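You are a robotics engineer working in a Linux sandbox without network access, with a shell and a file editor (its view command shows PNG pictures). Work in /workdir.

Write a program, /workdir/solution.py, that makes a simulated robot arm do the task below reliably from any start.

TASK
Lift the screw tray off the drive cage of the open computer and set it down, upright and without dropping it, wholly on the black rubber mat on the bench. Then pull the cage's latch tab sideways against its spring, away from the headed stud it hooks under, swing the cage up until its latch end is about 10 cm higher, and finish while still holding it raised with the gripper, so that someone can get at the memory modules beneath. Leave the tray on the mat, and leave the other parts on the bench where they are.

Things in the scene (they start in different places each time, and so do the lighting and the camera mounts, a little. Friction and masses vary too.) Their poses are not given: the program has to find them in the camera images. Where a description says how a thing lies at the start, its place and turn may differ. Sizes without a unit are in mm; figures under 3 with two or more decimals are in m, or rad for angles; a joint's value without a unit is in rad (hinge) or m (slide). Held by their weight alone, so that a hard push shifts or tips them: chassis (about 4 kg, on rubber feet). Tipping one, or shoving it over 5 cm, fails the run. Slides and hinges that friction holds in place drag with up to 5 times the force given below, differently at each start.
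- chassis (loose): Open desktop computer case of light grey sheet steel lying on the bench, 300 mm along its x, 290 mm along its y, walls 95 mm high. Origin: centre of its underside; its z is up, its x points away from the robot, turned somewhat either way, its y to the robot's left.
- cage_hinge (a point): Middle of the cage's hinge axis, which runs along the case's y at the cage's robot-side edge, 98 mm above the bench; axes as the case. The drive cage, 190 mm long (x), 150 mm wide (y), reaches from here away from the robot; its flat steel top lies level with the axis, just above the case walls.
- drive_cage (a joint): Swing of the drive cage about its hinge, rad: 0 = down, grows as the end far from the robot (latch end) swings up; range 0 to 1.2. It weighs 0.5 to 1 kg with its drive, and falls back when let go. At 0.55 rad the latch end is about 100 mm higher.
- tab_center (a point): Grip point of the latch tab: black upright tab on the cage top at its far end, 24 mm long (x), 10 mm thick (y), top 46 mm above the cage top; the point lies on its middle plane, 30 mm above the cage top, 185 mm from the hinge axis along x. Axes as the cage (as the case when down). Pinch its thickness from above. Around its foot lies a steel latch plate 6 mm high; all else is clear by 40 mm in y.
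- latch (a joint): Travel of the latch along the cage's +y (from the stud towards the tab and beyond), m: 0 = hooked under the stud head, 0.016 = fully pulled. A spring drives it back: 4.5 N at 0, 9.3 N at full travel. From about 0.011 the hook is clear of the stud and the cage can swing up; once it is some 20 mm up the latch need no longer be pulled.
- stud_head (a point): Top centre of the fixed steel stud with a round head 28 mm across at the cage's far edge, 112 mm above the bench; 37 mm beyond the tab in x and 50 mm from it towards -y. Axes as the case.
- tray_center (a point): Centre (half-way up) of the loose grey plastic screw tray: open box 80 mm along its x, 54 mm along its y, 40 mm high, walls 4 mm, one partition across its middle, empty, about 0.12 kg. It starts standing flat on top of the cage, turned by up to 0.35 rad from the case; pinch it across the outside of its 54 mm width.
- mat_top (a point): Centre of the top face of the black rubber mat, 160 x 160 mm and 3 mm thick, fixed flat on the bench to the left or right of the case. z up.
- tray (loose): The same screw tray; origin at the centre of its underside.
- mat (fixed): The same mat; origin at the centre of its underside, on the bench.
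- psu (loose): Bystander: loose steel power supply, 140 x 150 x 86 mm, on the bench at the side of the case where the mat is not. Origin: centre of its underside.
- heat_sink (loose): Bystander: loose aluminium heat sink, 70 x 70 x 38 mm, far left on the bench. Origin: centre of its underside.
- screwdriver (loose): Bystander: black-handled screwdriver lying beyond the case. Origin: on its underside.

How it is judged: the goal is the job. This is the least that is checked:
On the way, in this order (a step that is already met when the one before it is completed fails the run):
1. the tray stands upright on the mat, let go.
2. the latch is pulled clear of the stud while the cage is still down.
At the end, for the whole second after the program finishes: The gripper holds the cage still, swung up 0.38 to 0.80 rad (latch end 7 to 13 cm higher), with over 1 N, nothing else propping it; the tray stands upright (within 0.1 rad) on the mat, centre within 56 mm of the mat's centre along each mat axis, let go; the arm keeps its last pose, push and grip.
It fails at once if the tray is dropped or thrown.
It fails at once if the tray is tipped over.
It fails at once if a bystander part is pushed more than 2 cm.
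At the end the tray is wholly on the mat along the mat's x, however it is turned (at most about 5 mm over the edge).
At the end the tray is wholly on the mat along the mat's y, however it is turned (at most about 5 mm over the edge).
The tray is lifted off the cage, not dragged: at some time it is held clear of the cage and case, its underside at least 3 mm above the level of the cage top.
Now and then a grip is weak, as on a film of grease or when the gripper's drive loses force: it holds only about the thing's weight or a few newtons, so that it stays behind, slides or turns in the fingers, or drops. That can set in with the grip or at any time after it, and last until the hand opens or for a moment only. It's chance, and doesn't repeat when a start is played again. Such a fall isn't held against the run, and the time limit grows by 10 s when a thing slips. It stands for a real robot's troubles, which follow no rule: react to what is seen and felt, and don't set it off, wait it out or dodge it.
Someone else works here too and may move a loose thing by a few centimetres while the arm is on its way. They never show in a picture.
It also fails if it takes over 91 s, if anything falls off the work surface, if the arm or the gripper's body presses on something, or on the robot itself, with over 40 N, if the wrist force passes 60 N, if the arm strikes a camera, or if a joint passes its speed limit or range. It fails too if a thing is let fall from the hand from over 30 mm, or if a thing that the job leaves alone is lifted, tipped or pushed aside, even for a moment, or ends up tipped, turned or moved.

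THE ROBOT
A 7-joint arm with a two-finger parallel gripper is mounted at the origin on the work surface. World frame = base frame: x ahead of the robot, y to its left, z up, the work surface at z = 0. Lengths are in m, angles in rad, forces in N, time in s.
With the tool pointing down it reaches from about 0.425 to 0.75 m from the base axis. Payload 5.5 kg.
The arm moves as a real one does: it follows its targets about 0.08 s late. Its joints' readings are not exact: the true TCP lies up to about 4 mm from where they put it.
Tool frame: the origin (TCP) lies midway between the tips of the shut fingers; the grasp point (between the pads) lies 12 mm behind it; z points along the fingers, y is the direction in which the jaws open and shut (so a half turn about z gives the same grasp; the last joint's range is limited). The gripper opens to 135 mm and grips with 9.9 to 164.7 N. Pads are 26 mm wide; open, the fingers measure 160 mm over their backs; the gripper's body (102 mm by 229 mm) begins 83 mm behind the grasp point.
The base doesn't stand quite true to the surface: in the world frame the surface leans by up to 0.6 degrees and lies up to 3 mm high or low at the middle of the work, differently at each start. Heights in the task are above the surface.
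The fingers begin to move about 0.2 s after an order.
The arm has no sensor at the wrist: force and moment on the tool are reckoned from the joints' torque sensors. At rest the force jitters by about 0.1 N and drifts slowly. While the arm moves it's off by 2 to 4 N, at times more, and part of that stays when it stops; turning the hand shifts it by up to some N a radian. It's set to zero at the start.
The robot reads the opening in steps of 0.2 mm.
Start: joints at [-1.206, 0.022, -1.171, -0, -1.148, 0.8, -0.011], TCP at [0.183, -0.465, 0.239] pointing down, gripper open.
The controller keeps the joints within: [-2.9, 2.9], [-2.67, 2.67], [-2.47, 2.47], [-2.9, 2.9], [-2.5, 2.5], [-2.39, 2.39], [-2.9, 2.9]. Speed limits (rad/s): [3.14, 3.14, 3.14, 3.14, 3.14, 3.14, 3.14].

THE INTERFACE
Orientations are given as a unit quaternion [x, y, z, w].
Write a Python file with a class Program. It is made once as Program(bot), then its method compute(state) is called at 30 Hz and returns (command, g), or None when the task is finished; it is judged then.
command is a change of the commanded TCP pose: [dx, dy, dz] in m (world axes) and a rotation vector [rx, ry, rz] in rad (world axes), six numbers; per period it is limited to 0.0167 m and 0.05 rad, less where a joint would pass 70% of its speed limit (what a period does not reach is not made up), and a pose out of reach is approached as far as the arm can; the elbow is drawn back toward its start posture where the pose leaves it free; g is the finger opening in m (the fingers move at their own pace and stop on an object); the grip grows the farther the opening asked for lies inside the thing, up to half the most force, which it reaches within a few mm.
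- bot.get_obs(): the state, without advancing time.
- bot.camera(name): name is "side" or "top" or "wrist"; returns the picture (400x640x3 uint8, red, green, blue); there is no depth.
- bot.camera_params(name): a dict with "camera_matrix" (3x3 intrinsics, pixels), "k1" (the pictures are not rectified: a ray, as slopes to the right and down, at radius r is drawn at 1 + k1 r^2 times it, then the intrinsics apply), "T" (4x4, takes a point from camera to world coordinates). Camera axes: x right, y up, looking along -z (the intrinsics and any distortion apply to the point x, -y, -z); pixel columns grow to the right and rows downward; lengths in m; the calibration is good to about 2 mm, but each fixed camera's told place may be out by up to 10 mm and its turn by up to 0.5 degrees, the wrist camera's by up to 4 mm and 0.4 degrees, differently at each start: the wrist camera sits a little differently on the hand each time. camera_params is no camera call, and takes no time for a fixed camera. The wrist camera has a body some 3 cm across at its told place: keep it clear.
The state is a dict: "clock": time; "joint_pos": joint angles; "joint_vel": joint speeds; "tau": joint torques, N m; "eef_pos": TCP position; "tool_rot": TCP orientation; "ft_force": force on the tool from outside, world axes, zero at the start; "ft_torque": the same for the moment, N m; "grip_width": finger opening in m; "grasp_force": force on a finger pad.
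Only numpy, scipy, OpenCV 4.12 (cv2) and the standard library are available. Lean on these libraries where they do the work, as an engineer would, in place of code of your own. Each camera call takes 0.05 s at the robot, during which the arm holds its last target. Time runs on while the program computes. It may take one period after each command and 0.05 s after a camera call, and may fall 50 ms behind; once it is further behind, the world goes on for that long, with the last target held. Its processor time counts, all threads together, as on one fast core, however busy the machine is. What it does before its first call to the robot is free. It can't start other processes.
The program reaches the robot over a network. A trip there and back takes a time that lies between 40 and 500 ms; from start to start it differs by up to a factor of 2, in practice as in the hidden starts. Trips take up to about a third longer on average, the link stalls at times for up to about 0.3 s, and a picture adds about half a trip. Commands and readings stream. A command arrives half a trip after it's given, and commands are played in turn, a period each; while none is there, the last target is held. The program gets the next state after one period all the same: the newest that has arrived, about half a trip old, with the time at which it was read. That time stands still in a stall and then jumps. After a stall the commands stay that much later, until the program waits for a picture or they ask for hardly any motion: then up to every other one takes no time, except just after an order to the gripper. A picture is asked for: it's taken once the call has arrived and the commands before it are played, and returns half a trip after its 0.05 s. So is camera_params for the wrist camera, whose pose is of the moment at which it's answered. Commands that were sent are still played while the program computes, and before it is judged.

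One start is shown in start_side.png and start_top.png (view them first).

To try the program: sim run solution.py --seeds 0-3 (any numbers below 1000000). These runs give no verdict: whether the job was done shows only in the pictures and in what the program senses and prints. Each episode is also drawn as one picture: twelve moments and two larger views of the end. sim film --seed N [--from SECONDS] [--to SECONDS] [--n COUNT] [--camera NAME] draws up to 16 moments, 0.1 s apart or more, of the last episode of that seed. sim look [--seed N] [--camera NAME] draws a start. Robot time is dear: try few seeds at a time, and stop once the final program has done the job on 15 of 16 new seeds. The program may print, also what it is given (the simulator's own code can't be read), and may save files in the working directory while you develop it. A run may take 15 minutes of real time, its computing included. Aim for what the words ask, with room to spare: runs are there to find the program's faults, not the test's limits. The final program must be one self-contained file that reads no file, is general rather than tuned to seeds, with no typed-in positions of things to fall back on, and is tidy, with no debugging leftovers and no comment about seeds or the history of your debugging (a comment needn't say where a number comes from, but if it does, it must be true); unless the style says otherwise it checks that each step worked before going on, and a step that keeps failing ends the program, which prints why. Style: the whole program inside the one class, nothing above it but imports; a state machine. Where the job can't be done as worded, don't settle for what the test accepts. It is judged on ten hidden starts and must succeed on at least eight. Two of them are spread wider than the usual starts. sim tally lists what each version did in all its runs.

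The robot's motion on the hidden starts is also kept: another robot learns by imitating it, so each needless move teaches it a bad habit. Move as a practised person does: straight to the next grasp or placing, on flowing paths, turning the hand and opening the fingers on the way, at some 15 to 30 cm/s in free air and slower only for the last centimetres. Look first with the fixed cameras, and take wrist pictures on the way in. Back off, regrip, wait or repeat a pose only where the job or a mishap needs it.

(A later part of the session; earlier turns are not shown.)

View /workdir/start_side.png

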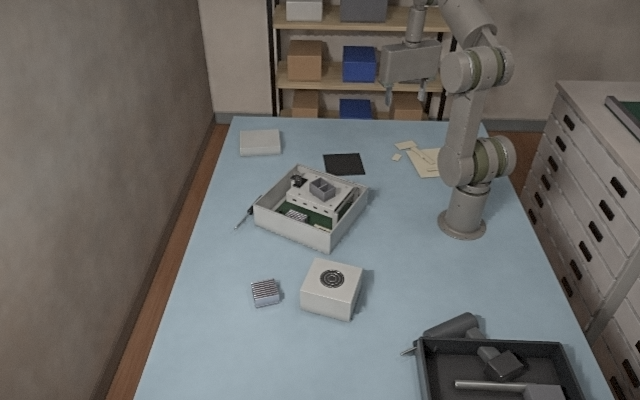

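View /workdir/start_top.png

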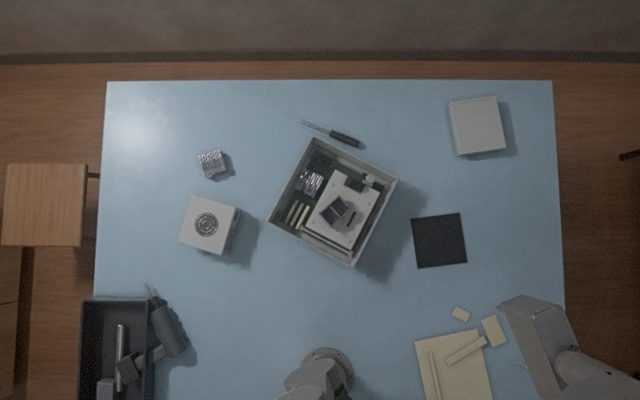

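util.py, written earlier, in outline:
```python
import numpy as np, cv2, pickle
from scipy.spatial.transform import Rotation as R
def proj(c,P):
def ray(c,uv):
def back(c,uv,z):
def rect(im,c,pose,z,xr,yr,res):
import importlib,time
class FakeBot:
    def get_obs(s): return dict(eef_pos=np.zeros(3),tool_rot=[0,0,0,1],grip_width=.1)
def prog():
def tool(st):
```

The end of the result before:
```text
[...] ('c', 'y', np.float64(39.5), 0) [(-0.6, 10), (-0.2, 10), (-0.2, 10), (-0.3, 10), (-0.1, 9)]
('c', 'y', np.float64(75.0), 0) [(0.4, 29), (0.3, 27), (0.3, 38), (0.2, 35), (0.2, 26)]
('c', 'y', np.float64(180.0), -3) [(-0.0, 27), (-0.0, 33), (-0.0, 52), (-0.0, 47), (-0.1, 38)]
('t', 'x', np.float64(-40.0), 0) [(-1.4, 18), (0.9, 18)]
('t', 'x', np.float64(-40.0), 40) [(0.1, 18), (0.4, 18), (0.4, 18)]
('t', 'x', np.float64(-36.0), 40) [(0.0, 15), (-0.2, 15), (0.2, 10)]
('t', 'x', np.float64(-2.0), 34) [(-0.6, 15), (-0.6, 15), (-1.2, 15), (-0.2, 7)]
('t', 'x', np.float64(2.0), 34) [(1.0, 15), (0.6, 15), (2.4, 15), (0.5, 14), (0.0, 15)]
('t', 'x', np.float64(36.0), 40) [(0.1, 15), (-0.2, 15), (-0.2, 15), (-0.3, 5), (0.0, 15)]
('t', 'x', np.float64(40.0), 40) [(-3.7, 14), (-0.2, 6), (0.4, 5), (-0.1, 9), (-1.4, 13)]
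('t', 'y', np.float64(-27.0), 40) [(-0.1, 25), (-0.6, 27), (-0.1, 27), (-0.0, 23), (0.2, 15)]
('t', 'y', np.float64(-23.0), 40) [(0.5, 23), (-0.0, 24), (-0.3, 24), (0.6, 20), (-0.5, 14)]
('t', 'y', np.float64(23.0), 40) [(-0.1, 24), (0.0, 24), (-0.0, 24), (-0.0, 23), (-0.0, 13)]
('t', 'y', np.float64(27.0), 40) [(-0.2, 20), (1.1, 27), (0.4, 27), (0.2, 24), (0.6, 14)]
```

```bash
cd /workdir; cat >> solution.py <<'E'

    def _look(self):
        """Takes a wrist picture where the arm stands."""
        yield from self._wait(0.07)
        picture = self.bot.camera("wrist")
        self.obs = self.bot.get_obs()
        tool = self._tool_frame()
        params = dict(self.wrist_params, T=tool @ self.hand_eye)
        return self._view(picture, params, tool, self.obs["grip_width"])

    def _look_from(self, name):
        return self._view(self.bot.camera(name), self.bot.camera_params(name))

    @staticmethod
    def _pose(x, y, z, yaw=0.0):
        return np.array([x, y, z, yaw, 0, 0, 0, 0], float)

    def _find_case(self, view):
        """Updates the case's pose from a wrist picture; it may have been moved."""
        guess = self.case.copy()
        guess[self.SWING:] = 0
        guess = self._search(view, self.case_model, 0, guess, (0.07, 0.07), 0.25, 0.004)
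        pose, quality = self._fit(view, self.case_model, guess, [0.01, 0.01, 0.006, 0.05, 0.006, 0.006, 0, 0])
        if quality > 0.5:
            self.case = pose
        return quality > 0.5

    def _find_tray(self, view, guess, reach, turn, window=4):
        """The upright tray near guess and at its height: pose and quality."""
        guess = self._search(view, self.tray_model, self.TRAY_HEIGHT, guess, (reach, reach), turn, 0.002)
        return self._fit(view, self.tray_model, guess, [0.01, 0.01, 0.002, 0.1, 0, 0, 0, 0], (window, 2))

    # ----------------------------------------------------------------- motion

    @staticmethod
    def _down(yaw):
        """The hand pointing down, jaws across the heading yaw, camera on the near side."""
        return Rotation.from_euler("ZY", [yaw, np.pi])

    def _step(self, pos, rot):
        command = np.r_[pos - self.pos, (rot * self.rot.inv()).as_rotvec()]
        self.pos, self.rot = np.array(pos), rot
        return command

    def _wait(self, seconds):
        for _ in range(round(seconds / self.PERIOD)):
            yield np.zeros(6)

    def _rounded(self, corners, radius):
        """A polyline with rounded corners, sampled about every millimetre, and its lengths."""
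        path = [corners[0]]
        u = np.linspace(0, 1, 30)[:, None]
        for before, corner, after in zip(corners, corners[1:], corners[2:]):
            start, end = (corner + (other - corner) * min(share, radius / (np.linalg.norm(other - corner) + 1e-9))
                          for other, share in ((path[-1], 1.0), (after, 0.9)))
            path.extend((1 - u) ** 2 * start + 2 * u * (1 - u) * corner + u ** 2 * end)
        path = np.array(path + [corners[-1]])
        run = np.r_[0, np.cumsum(np.linalg.norm(np.diff(path, axis=0), axis=1) + 1e-9)]
        lengths = np.linspace(0, run[-1], max(20, int(run[-1] / 0.001)))
        return np.column_stack([np.interp(lengths, run, axis) for axis in path.T]), lengths

    def _glide(self, corners, rot=None, turning=(0, 1), radius=0.05, speed=SPEED, creep=(0, 0),
               grip=None, stop=None):
        """One flowing move through corners. The hand turns to rot over the share turning
        of the way. creep: (length, speed) of the last stretch. grip: (opening, seconds
        before the end). Returns False if stop() cut the move short."""
        path, lengths = self._rounded([self.pos] + [np.array(c, float) for c in corners], radius)
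        first = self.rot
        turn = np.zeros(3) if rot is None else (rot * first.inv()).as_rotvec()
        u = np.clip((lengths / lengths[-1] - turning[0]) / (turning[1] - turning[0]), 0, 1)
        turned = (u + u * u * (3 - 2 * u)) / 2
        gap = lengths[1]
        limit = np.minimum(speed, self.TURN_RATE * gap / (np.gradient(turned) * np.linalg.norm(turn) + 1e-12))
        limit[lengths > lengths[-1] - creep[0] + 1e-9] = creep[1]
        limit[[0, -1]] = 0
        ramp = 2 * self.ACCELERATION * np.abs(lengths[:, None] - lengths)
        limit = np.sqrt((limit ** 2 + ramp).min(1))
        times = np.r_[0, np.cumsum(2 * gap / (limit[1:] + limit[:-1]))]
        ticks = np.arange(-2, times[-1] / self.PERIOD + 3) * self.PERIOD
        progress = gaussian_filter1d(np.interp(ticks, times, lengths), 1.0, mode="nearest", truncate=2)[1:]

        command = np.zeros(6)
        for tick, length in enumerate(progress):
            if stop is not None and stop():
                for share in (0.6, 0.3):
                    yield self._step(self.pos + share * command[:3], self.rot)
                return False
            if grip is not None and (len(progress) - tick) * self.PERIOD <= grip[1]:
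                self.opening = grip[0]
            pos = np.array([np.interp(length, lengths, axis) for axis in path.T])
            command = self._step(pos, Rotation.from_rotvec(turn * np.interp(length, lengths, turned)) * first)
            yield command
        return True

    def _pressed(self, newtons):
        """A test for whether the hand is pushed up by this much more than now."""
        rest = self.obs["ft_force"][2]
        return lambda: self.obs["ft_force"][2] - rest > newtons

    def _holds(self, width):
        return abs(self.obs["grip_width"] - width) < 0.003 and self.obs["grasp_force"] > 2

    def _await_grip(self, width):
        for _ in range(50):
            if self._holds(width) or self.obs["grip_width"] < width - 0.005:
                break
            yield np.zeros(6)
        return self._holds(width)

    def _let_go(self, opening, rise):
        """Opens the fingers and draws them off along their length."""
        self.opening = opening
        yield from self._wait(0.35)
        yield from self._glide([self.pos - self.rot.apply([0, 0, rise])])

    def _retry(self, state, why):
        """The state to go on with after a mishap, unless that mishap keeps coming back."""
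        self.tries[why] = self.tries.get(why, 0) + 1
        if self.tries[why] >= self.MAX_TRIES:
            print("Giving up:", why)
            return "failed"
        print("Trying again:", why)
        return state

    # ----------------------------------------------------------- states: tray

    def _survey(self):
        """Finds the case, the tray and the mat in the top picture."""
        view = self._look_from("top")
        self.wrist_params = self.bot.camera_params("wrist")
        self.obs = self.bot.get_obs()
        self.hand_eye = np.linalg.inv(self._tool_frame()) @ self.wrist_params["T"]

        flat = [0.02, 0.02, 0, 0.1, 0, 0, 0, 0]
        case = self._search(view, self.case_model, 0, self._pose(0.43, 0, self.CAGE_HEIGHT), (0.22, 0.35), 1.1, 0.006)
        self.case, case_quality = self._fit(view, self.case_model, case, flat, (4, 2))
        mat = self._search(view, self.mat_model, 0, self._pose(0.47, 0, self.MAT_HEIGHT), (0.27, 0.55), np.pi / 4, 0.006)
        self.mat, mat_quality = self._fit(view, self.mat_model, mat, flat, (4, 2))
        if min(case_quality, mat_quality) < 0.5:
            yield from self._wait(0.2)
            return self._retry("survey", "the case or the mat is not seen from above")
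        self.tray, _ = self._find_tray(view, self._cage_middle(), 0.08, 0.7, 2)
        return "reach_tray"

    def _cage_middle(self):
        return self._pose(*self._place(self.case, [0.1, 0, 0], 0), self.case[self.YAW])

    def _reach_tray(self):
        """Flies to just above the tray and looks at it closely."""
        self.opening = 0.095
        above = self.tray[:3] + [0, 0, self.TRAY_HEIGHT + 0.04]
        yield from self._glide([above + [0, 0, 0.03], above], self._down(self.tray[self.YAW]), (0, 0.95), radius=0.15)
        view = yield from self._look()
        self._find_case(view)
        guess = self._pose(*self.tray[:2], self._cage_middle()[self.Z], self.case[self.YAW])
        tray, quality = self._find_tray(view, guess, 0.08, 0.8)
        if quality < 0.45:
            return self._retry("seek_tray", "the tray is not where it was seen")
        self.tray = tray
        return "grasp_tray"

    def _grasp_tray(self):
        grip = self.tray[:3] + [0, 0, self.TRAY_GRIP]
        over = self.tray[:3] + [0, 0, self.TRAY_HEIGHT + 0.015]
        free = yield from self._glide([over, grip], self._down(self.tray[self.YAW]), (0, 0.6), radius=0.015,
                                      speed=0.15, creep=(0.025, 0.08), stop=self._pressed(12),
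                                      grip=(self.TRAY_WIDTH - self.SQUEEZE, 0.2))
        if free and (yield from self._await_grip(self.TRAY_WIDTH)):
            return "carry_tray"
        yield from self._let_go(0.095, 0.06)
        return self._retry("seek_tray", "the fingers missed the tray")

    def _carry_tray(self):
        """Lifts the tray over the latch tab and brings it down to just above the mat."""
        height = self.case[self.Z] + self.TAB_TOP + 0.012 + self.TRAY_GRIP
        above = self.mat[:3] + [0, 0, self.TRAY_GRIP + 0.03]
        corners = [np.r_[self.pos[:2], height], np.r_[above[:2], height], above]
        held = yield from self._glide(corners, self._down(self.case[self.YAW]), (0.1, 0.8), radius=0.045,
                                      stop=lambda: not self._holds(self.TRAY_WIDTH))
        return "set_down_tray" if held else self._retry("seek_tray", "the tray slipped from the fingers")

    def _set_down_tray(self):
        """Sees how the tray hangs in the fingers, and lowers it onto the mat."""
        view = yield from self._look()
        guess = self._pose(*self.obs["eef_pos"] - [0, 0, self.TRAY_GRIP], self.case[self.YAW])
        guess = self._search(view, self.tray_model, self.TRAY_HEIGHT, guess, (0.03, 0.03), 0.0, 0.0015)
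        tray, quality = self._fit(view, self.tray_model, guess, [0.01, 0.01, 0.01, 0.02, 0.1, 0, 0, 0], (4, 3, 2))
        rim = self._place(tray, [0, 0, self.TRAY_HEIGHT], 0)
        self.hand_eye[1, 3] -= (np.linalg.inv(self._tool_frame()) @ np.r_[rim, 1])[1]
        mat = self._search(view, self.mat_model, 0, self.mat, (0.03, 0.03), 0.05, 0.003)
        mat, quality = self._fit(view, self.mat_model, mat, [0.01, 0.01, 0.004, 0.05, 0, 0, 0, 0])
        self.mat = mat
        target = self.obs["eef_pos"] + mat[:3] - tray[:3] - [0, 0, 0.002]
        yield from self._glide([np.r_[target[:2], target[2] + 0.012], target], radius=0.01, speed=0.12,
                               creep=(0.008, 0.02), stop=self._pressed(6))
        self.opening = 0.085
        yield from self._wait(0.3)
        view = yield from self._look()
        self.tray, quality = self._find_tray(view, self._pose(*mat[:3], self.case[self.YAW]), 0.04, 0.3)
        return "reach_tab"

    # ---------------------------------------------------------- states: latch

    def _on_tab(self, case, offset=(0, 0, 0)):
        """The hand's pose for holding the tab of a case posed thus."""
        swing = Rotation.from_rotvec([0, -case[self.SWING], 0])
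        return self._place(case, self.TAB_GRIP + offset, 2), self._turn(case) * swing * self._down(0)

    def _reach_tab(self):
        above, rot = self._on_tab(self.case, (0, 0, 0.06))
        corners = [np.r_[self.pos[:2], above[2] + 0.005], above]
        yield from self._glide(corners, rot, (0.3, 1), grip=(0.05, 0.9))
        view = yield from self._look()
        self._find_case(view)
        return "grasp_tab"

    def _grasp_tab(self):
        self.case[self.LATCH] = 0.0015
        over, rot = self._on_tab(self.case, (0, 0, 0.04))
        grip, _ = self._on_tab(self.case)
        free = yield from self._glide([over, grip], rot, (0, 0.6), radius=0.012, speed=0.15, creep=(0.03, 0.08),
                                      stop=self._pressed(12), grip=(self.TAB_THICKNESS - self.SQUEEZE, 0.2))
        if free and (yield from self._await_grip(self.TAB_THICKNESS)):
            return "pull_latch"
        return "failed"

    def _pull_latch(self):
        self.case[self.LATCH] = self.LATCH_PULL
        yield from self._glide([self._on_tab(self.case)[0]], speed=0.03)
        view = yield from self._look()
        seen, quality = self._fit(view, self.case_model, self.case, [0.004, 0.004, 0.004, 0.02, 0.006, 0.006, 0, 0.01])
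        return "raise_cage"

    def _raise_cage(self):
        for u in np.linspace(0, 1, 55)[1:]:
            swing = self.RAISED * u ** 3 * (10 - 15 * u + 6 * u * u)
            self.case[self.SWING] = swing
            self.case[self.LATCH] = np.interp(swing, [0.15, 0.4], [self.LATCH_PULL, self.LATCH_EASED])
            yield self._step(*self._on_tab(self.case))
        view = yield from self._look()
        seen, quality = self._fit(view, self.case_model, self.case, [0.004, 0.004, 0.004, 0.02, 0.006, 0.006, 0.05, 0.01])
        yield from self._wait(1)
        return "done"
E
cat > hooks.py <<'E'

import pickle,time,os
_Base=Program
class Program(_Base):
    def __init__(s,bot):
        np.set_printoptions(precision=4,suppress=True,linewidth=170)
        s.D=dict(views=[],fits=[],log=[]); s.last=None
        _Base.__init__(s,bot)
    def _view(s,picture,params,tool=None,opening=0.0):
        v=_Base._view(s,picture,params,tool,opening); v['i']=len(s.D['views'])
        s.D['views'].append((picture,dict(params),tool,opening,s.state)); return v
    def _fit(s,view,model,start,spread,*a,**k):
        p,q=_Base._fit(s,view,model,start,spread,*a,**k)
        n='case' if model is s.case_model else 'tray' if model is s.tray_model else 'mat' if model is s.mat_model else 'other'
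        s.D['fits'].append((view['i'],n,start.copy(),p.copy(),q)); 
        if VERB: print('   ',view['i'],n,p,round(q,2))
        return p,q
    def compute(s,st):
        if INJECT: st=INJECT(s,st)
        r=_Base.compute(s,st)
        if s.state!=s.last:
            s.last=s.state; s.t0=st['clock']
            print(f"{s.obs['clock']:.2f} {s.state}")
        s.D['log'].append((st,s.pos.copy(),s.opening,s.state,s.rot.as_quat()))
        if r is None:
            s.D['case']=getattr(s,'case',None)
            n=len([f for f in os.listdir('/workdir/data') if f.startswith('r')])
            pickle.dump(s.D,open(f'/workdir/data/r{n:03d}.pkl','wb')); print('saved',n)
        elif POST: r=POST(s,r)
        return r
VERB=True;INJECT=None;POST=None
E
cat > dev.sh <<'E'
cat solution.py hooks.py $2 > dev.py; sim run dev.py --seeds $1
E
cat > show.py <<'E'
import sys
from util import *
P=prog();ims=[]
for n in sys.argv[1].split(','):
  D=pickle.load(open(f'data/r{int(n):03d}.pkl','rb'))
  for i,(im,p,t,o,st) in enumerate(D['views']):
    if len(sys.argv)>2 and str(i) not in sys.argv[2].split(','): continue
    v=P._view(im,p,t,o);best={}
    for j,nm,s,q,ql in D['fits']:
        if j==i and nm!='other' and ql>=best.get(nm,(0,-1))[1]: best[nm]=(q,ql)
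    o=draw(P,im,v,[(getattr(P,k+'_model'),x[0]) for k,x in best.items()],2)[:620,140:1100].copy()
    cv2.putText(o,f'{n}:{i} {st} '+' '.join(f'{k} {x[1]:.2f}' for k,x in best.items()),(5,20),0,.7,(0,255,255),2);ims.append(o)
if len(ims)%2: ims.append(ims[0]*0)
cv2.imwrite('m.png',np.vstack([np.hstack(ims[i:i+2]) for i in range(0,len(ims),2)]))
E
cat > log.py <<'E'
import sys
from util import *
D=pickle.load(open(f'data/r{int(sys.argv[1]):03d}.pkl','rb'));Rz=R.from_euler('z',-D['case'][3])
for st,p,g,s,q in D['log'][::int(sys.argv[3]) if len(sys.argv)>3 else 2]:
    if any(k in s for k in sys.argv[2].split(',')): print(f"{st['clock']:.2f} {s[:9]:9}",np.round(Rz.apply(p-D['case'][:3])*1e3,1),np.round(Rz.apply(st['eef_pos']-D['case'][:3])*1e3,1),'F',np.round(Rz.apply(st['ft_force']),1),f"{g*1e3:.0f} {st['grip_width']*1e3:.1f} {st['grasp_force']:.0f}")
E
sh dev.sh 1; python3 show.py 0; python3 log.py 0 grasp,set,pull,raise
```

View /workdir/m.png

```text
seed 1: stopped at 9.23 s: the force at the wrist passed 60 N (9.23 s, 0.28 s of it while the program computed)
  peaks (forces smoothed over 0.04 s; joint_speed as a share of its limit): {'wrist_N': 60.03, 'joint_speed': 0.22}
  printed:
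        0 case [ 0.4089 -0.1069  0.098   0.1053  0.      0.      0.      0.    ] 0.96
        0 mat [0.3735 0.2735 0.003  0.0113 0.     0.     0.     0.    ] 1.0
        0 tray [ 0.4766 -0.1077  0.0963  0.1401  0.      0.      0.      0.    ] 0.55
    0.49 reach_tray
        1 case [ 0.414  -0.1237  0.0991  0.1017  0.0097  0.0005  0.      0.    ] 0.83
        1 tray [ 0.4817 -0.1195  0.0956  0.1469  0.      0.      0.      0.    ] 0.82
    3.32 grasp_tray
    4.81 carry_tray
    7.28 set_down_tray
        2 tray [0.3719 0.2705 0.0346 0.1024 0.029  0.     0.     0.    ] 0.86
        2 mat [0.38   0.255  0.0018 0.0143 0.     0.     0.     0.    ] 0.8
seed 1 drawn, picture: /workdir/pics/film_3_1.png
1 run
Traceback (most recent call last):
  File "/workdir/show.py", line 5, in <module>
    D=pickle.load(open(f'data/r{int(n):03d}.pkl','rb'))
                  ~~~~^^^^^^^^^^^^^^^^^^^^^^^^^^^^^^^^
FileNotFoundError: [Errno 2] No such file or directory: 'data/r000.pkl'
Traceback (most recent call last):
  File "/workdir/log.py", line 3, in <module>
    D=pickle.load(open(f'data/r{int(sys.argv[1]):03d}.pkl','rb'));Rz=R.from_euler('z',-D['case'][3])
                  ~~~~^^^^^^^^^^^^^^^^^^^^^^^^^^^^^^^^^^^^^^^^^^
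FileNotFoundError: [Errno 2] No such file or directory: 'data/r000.pkl'
```

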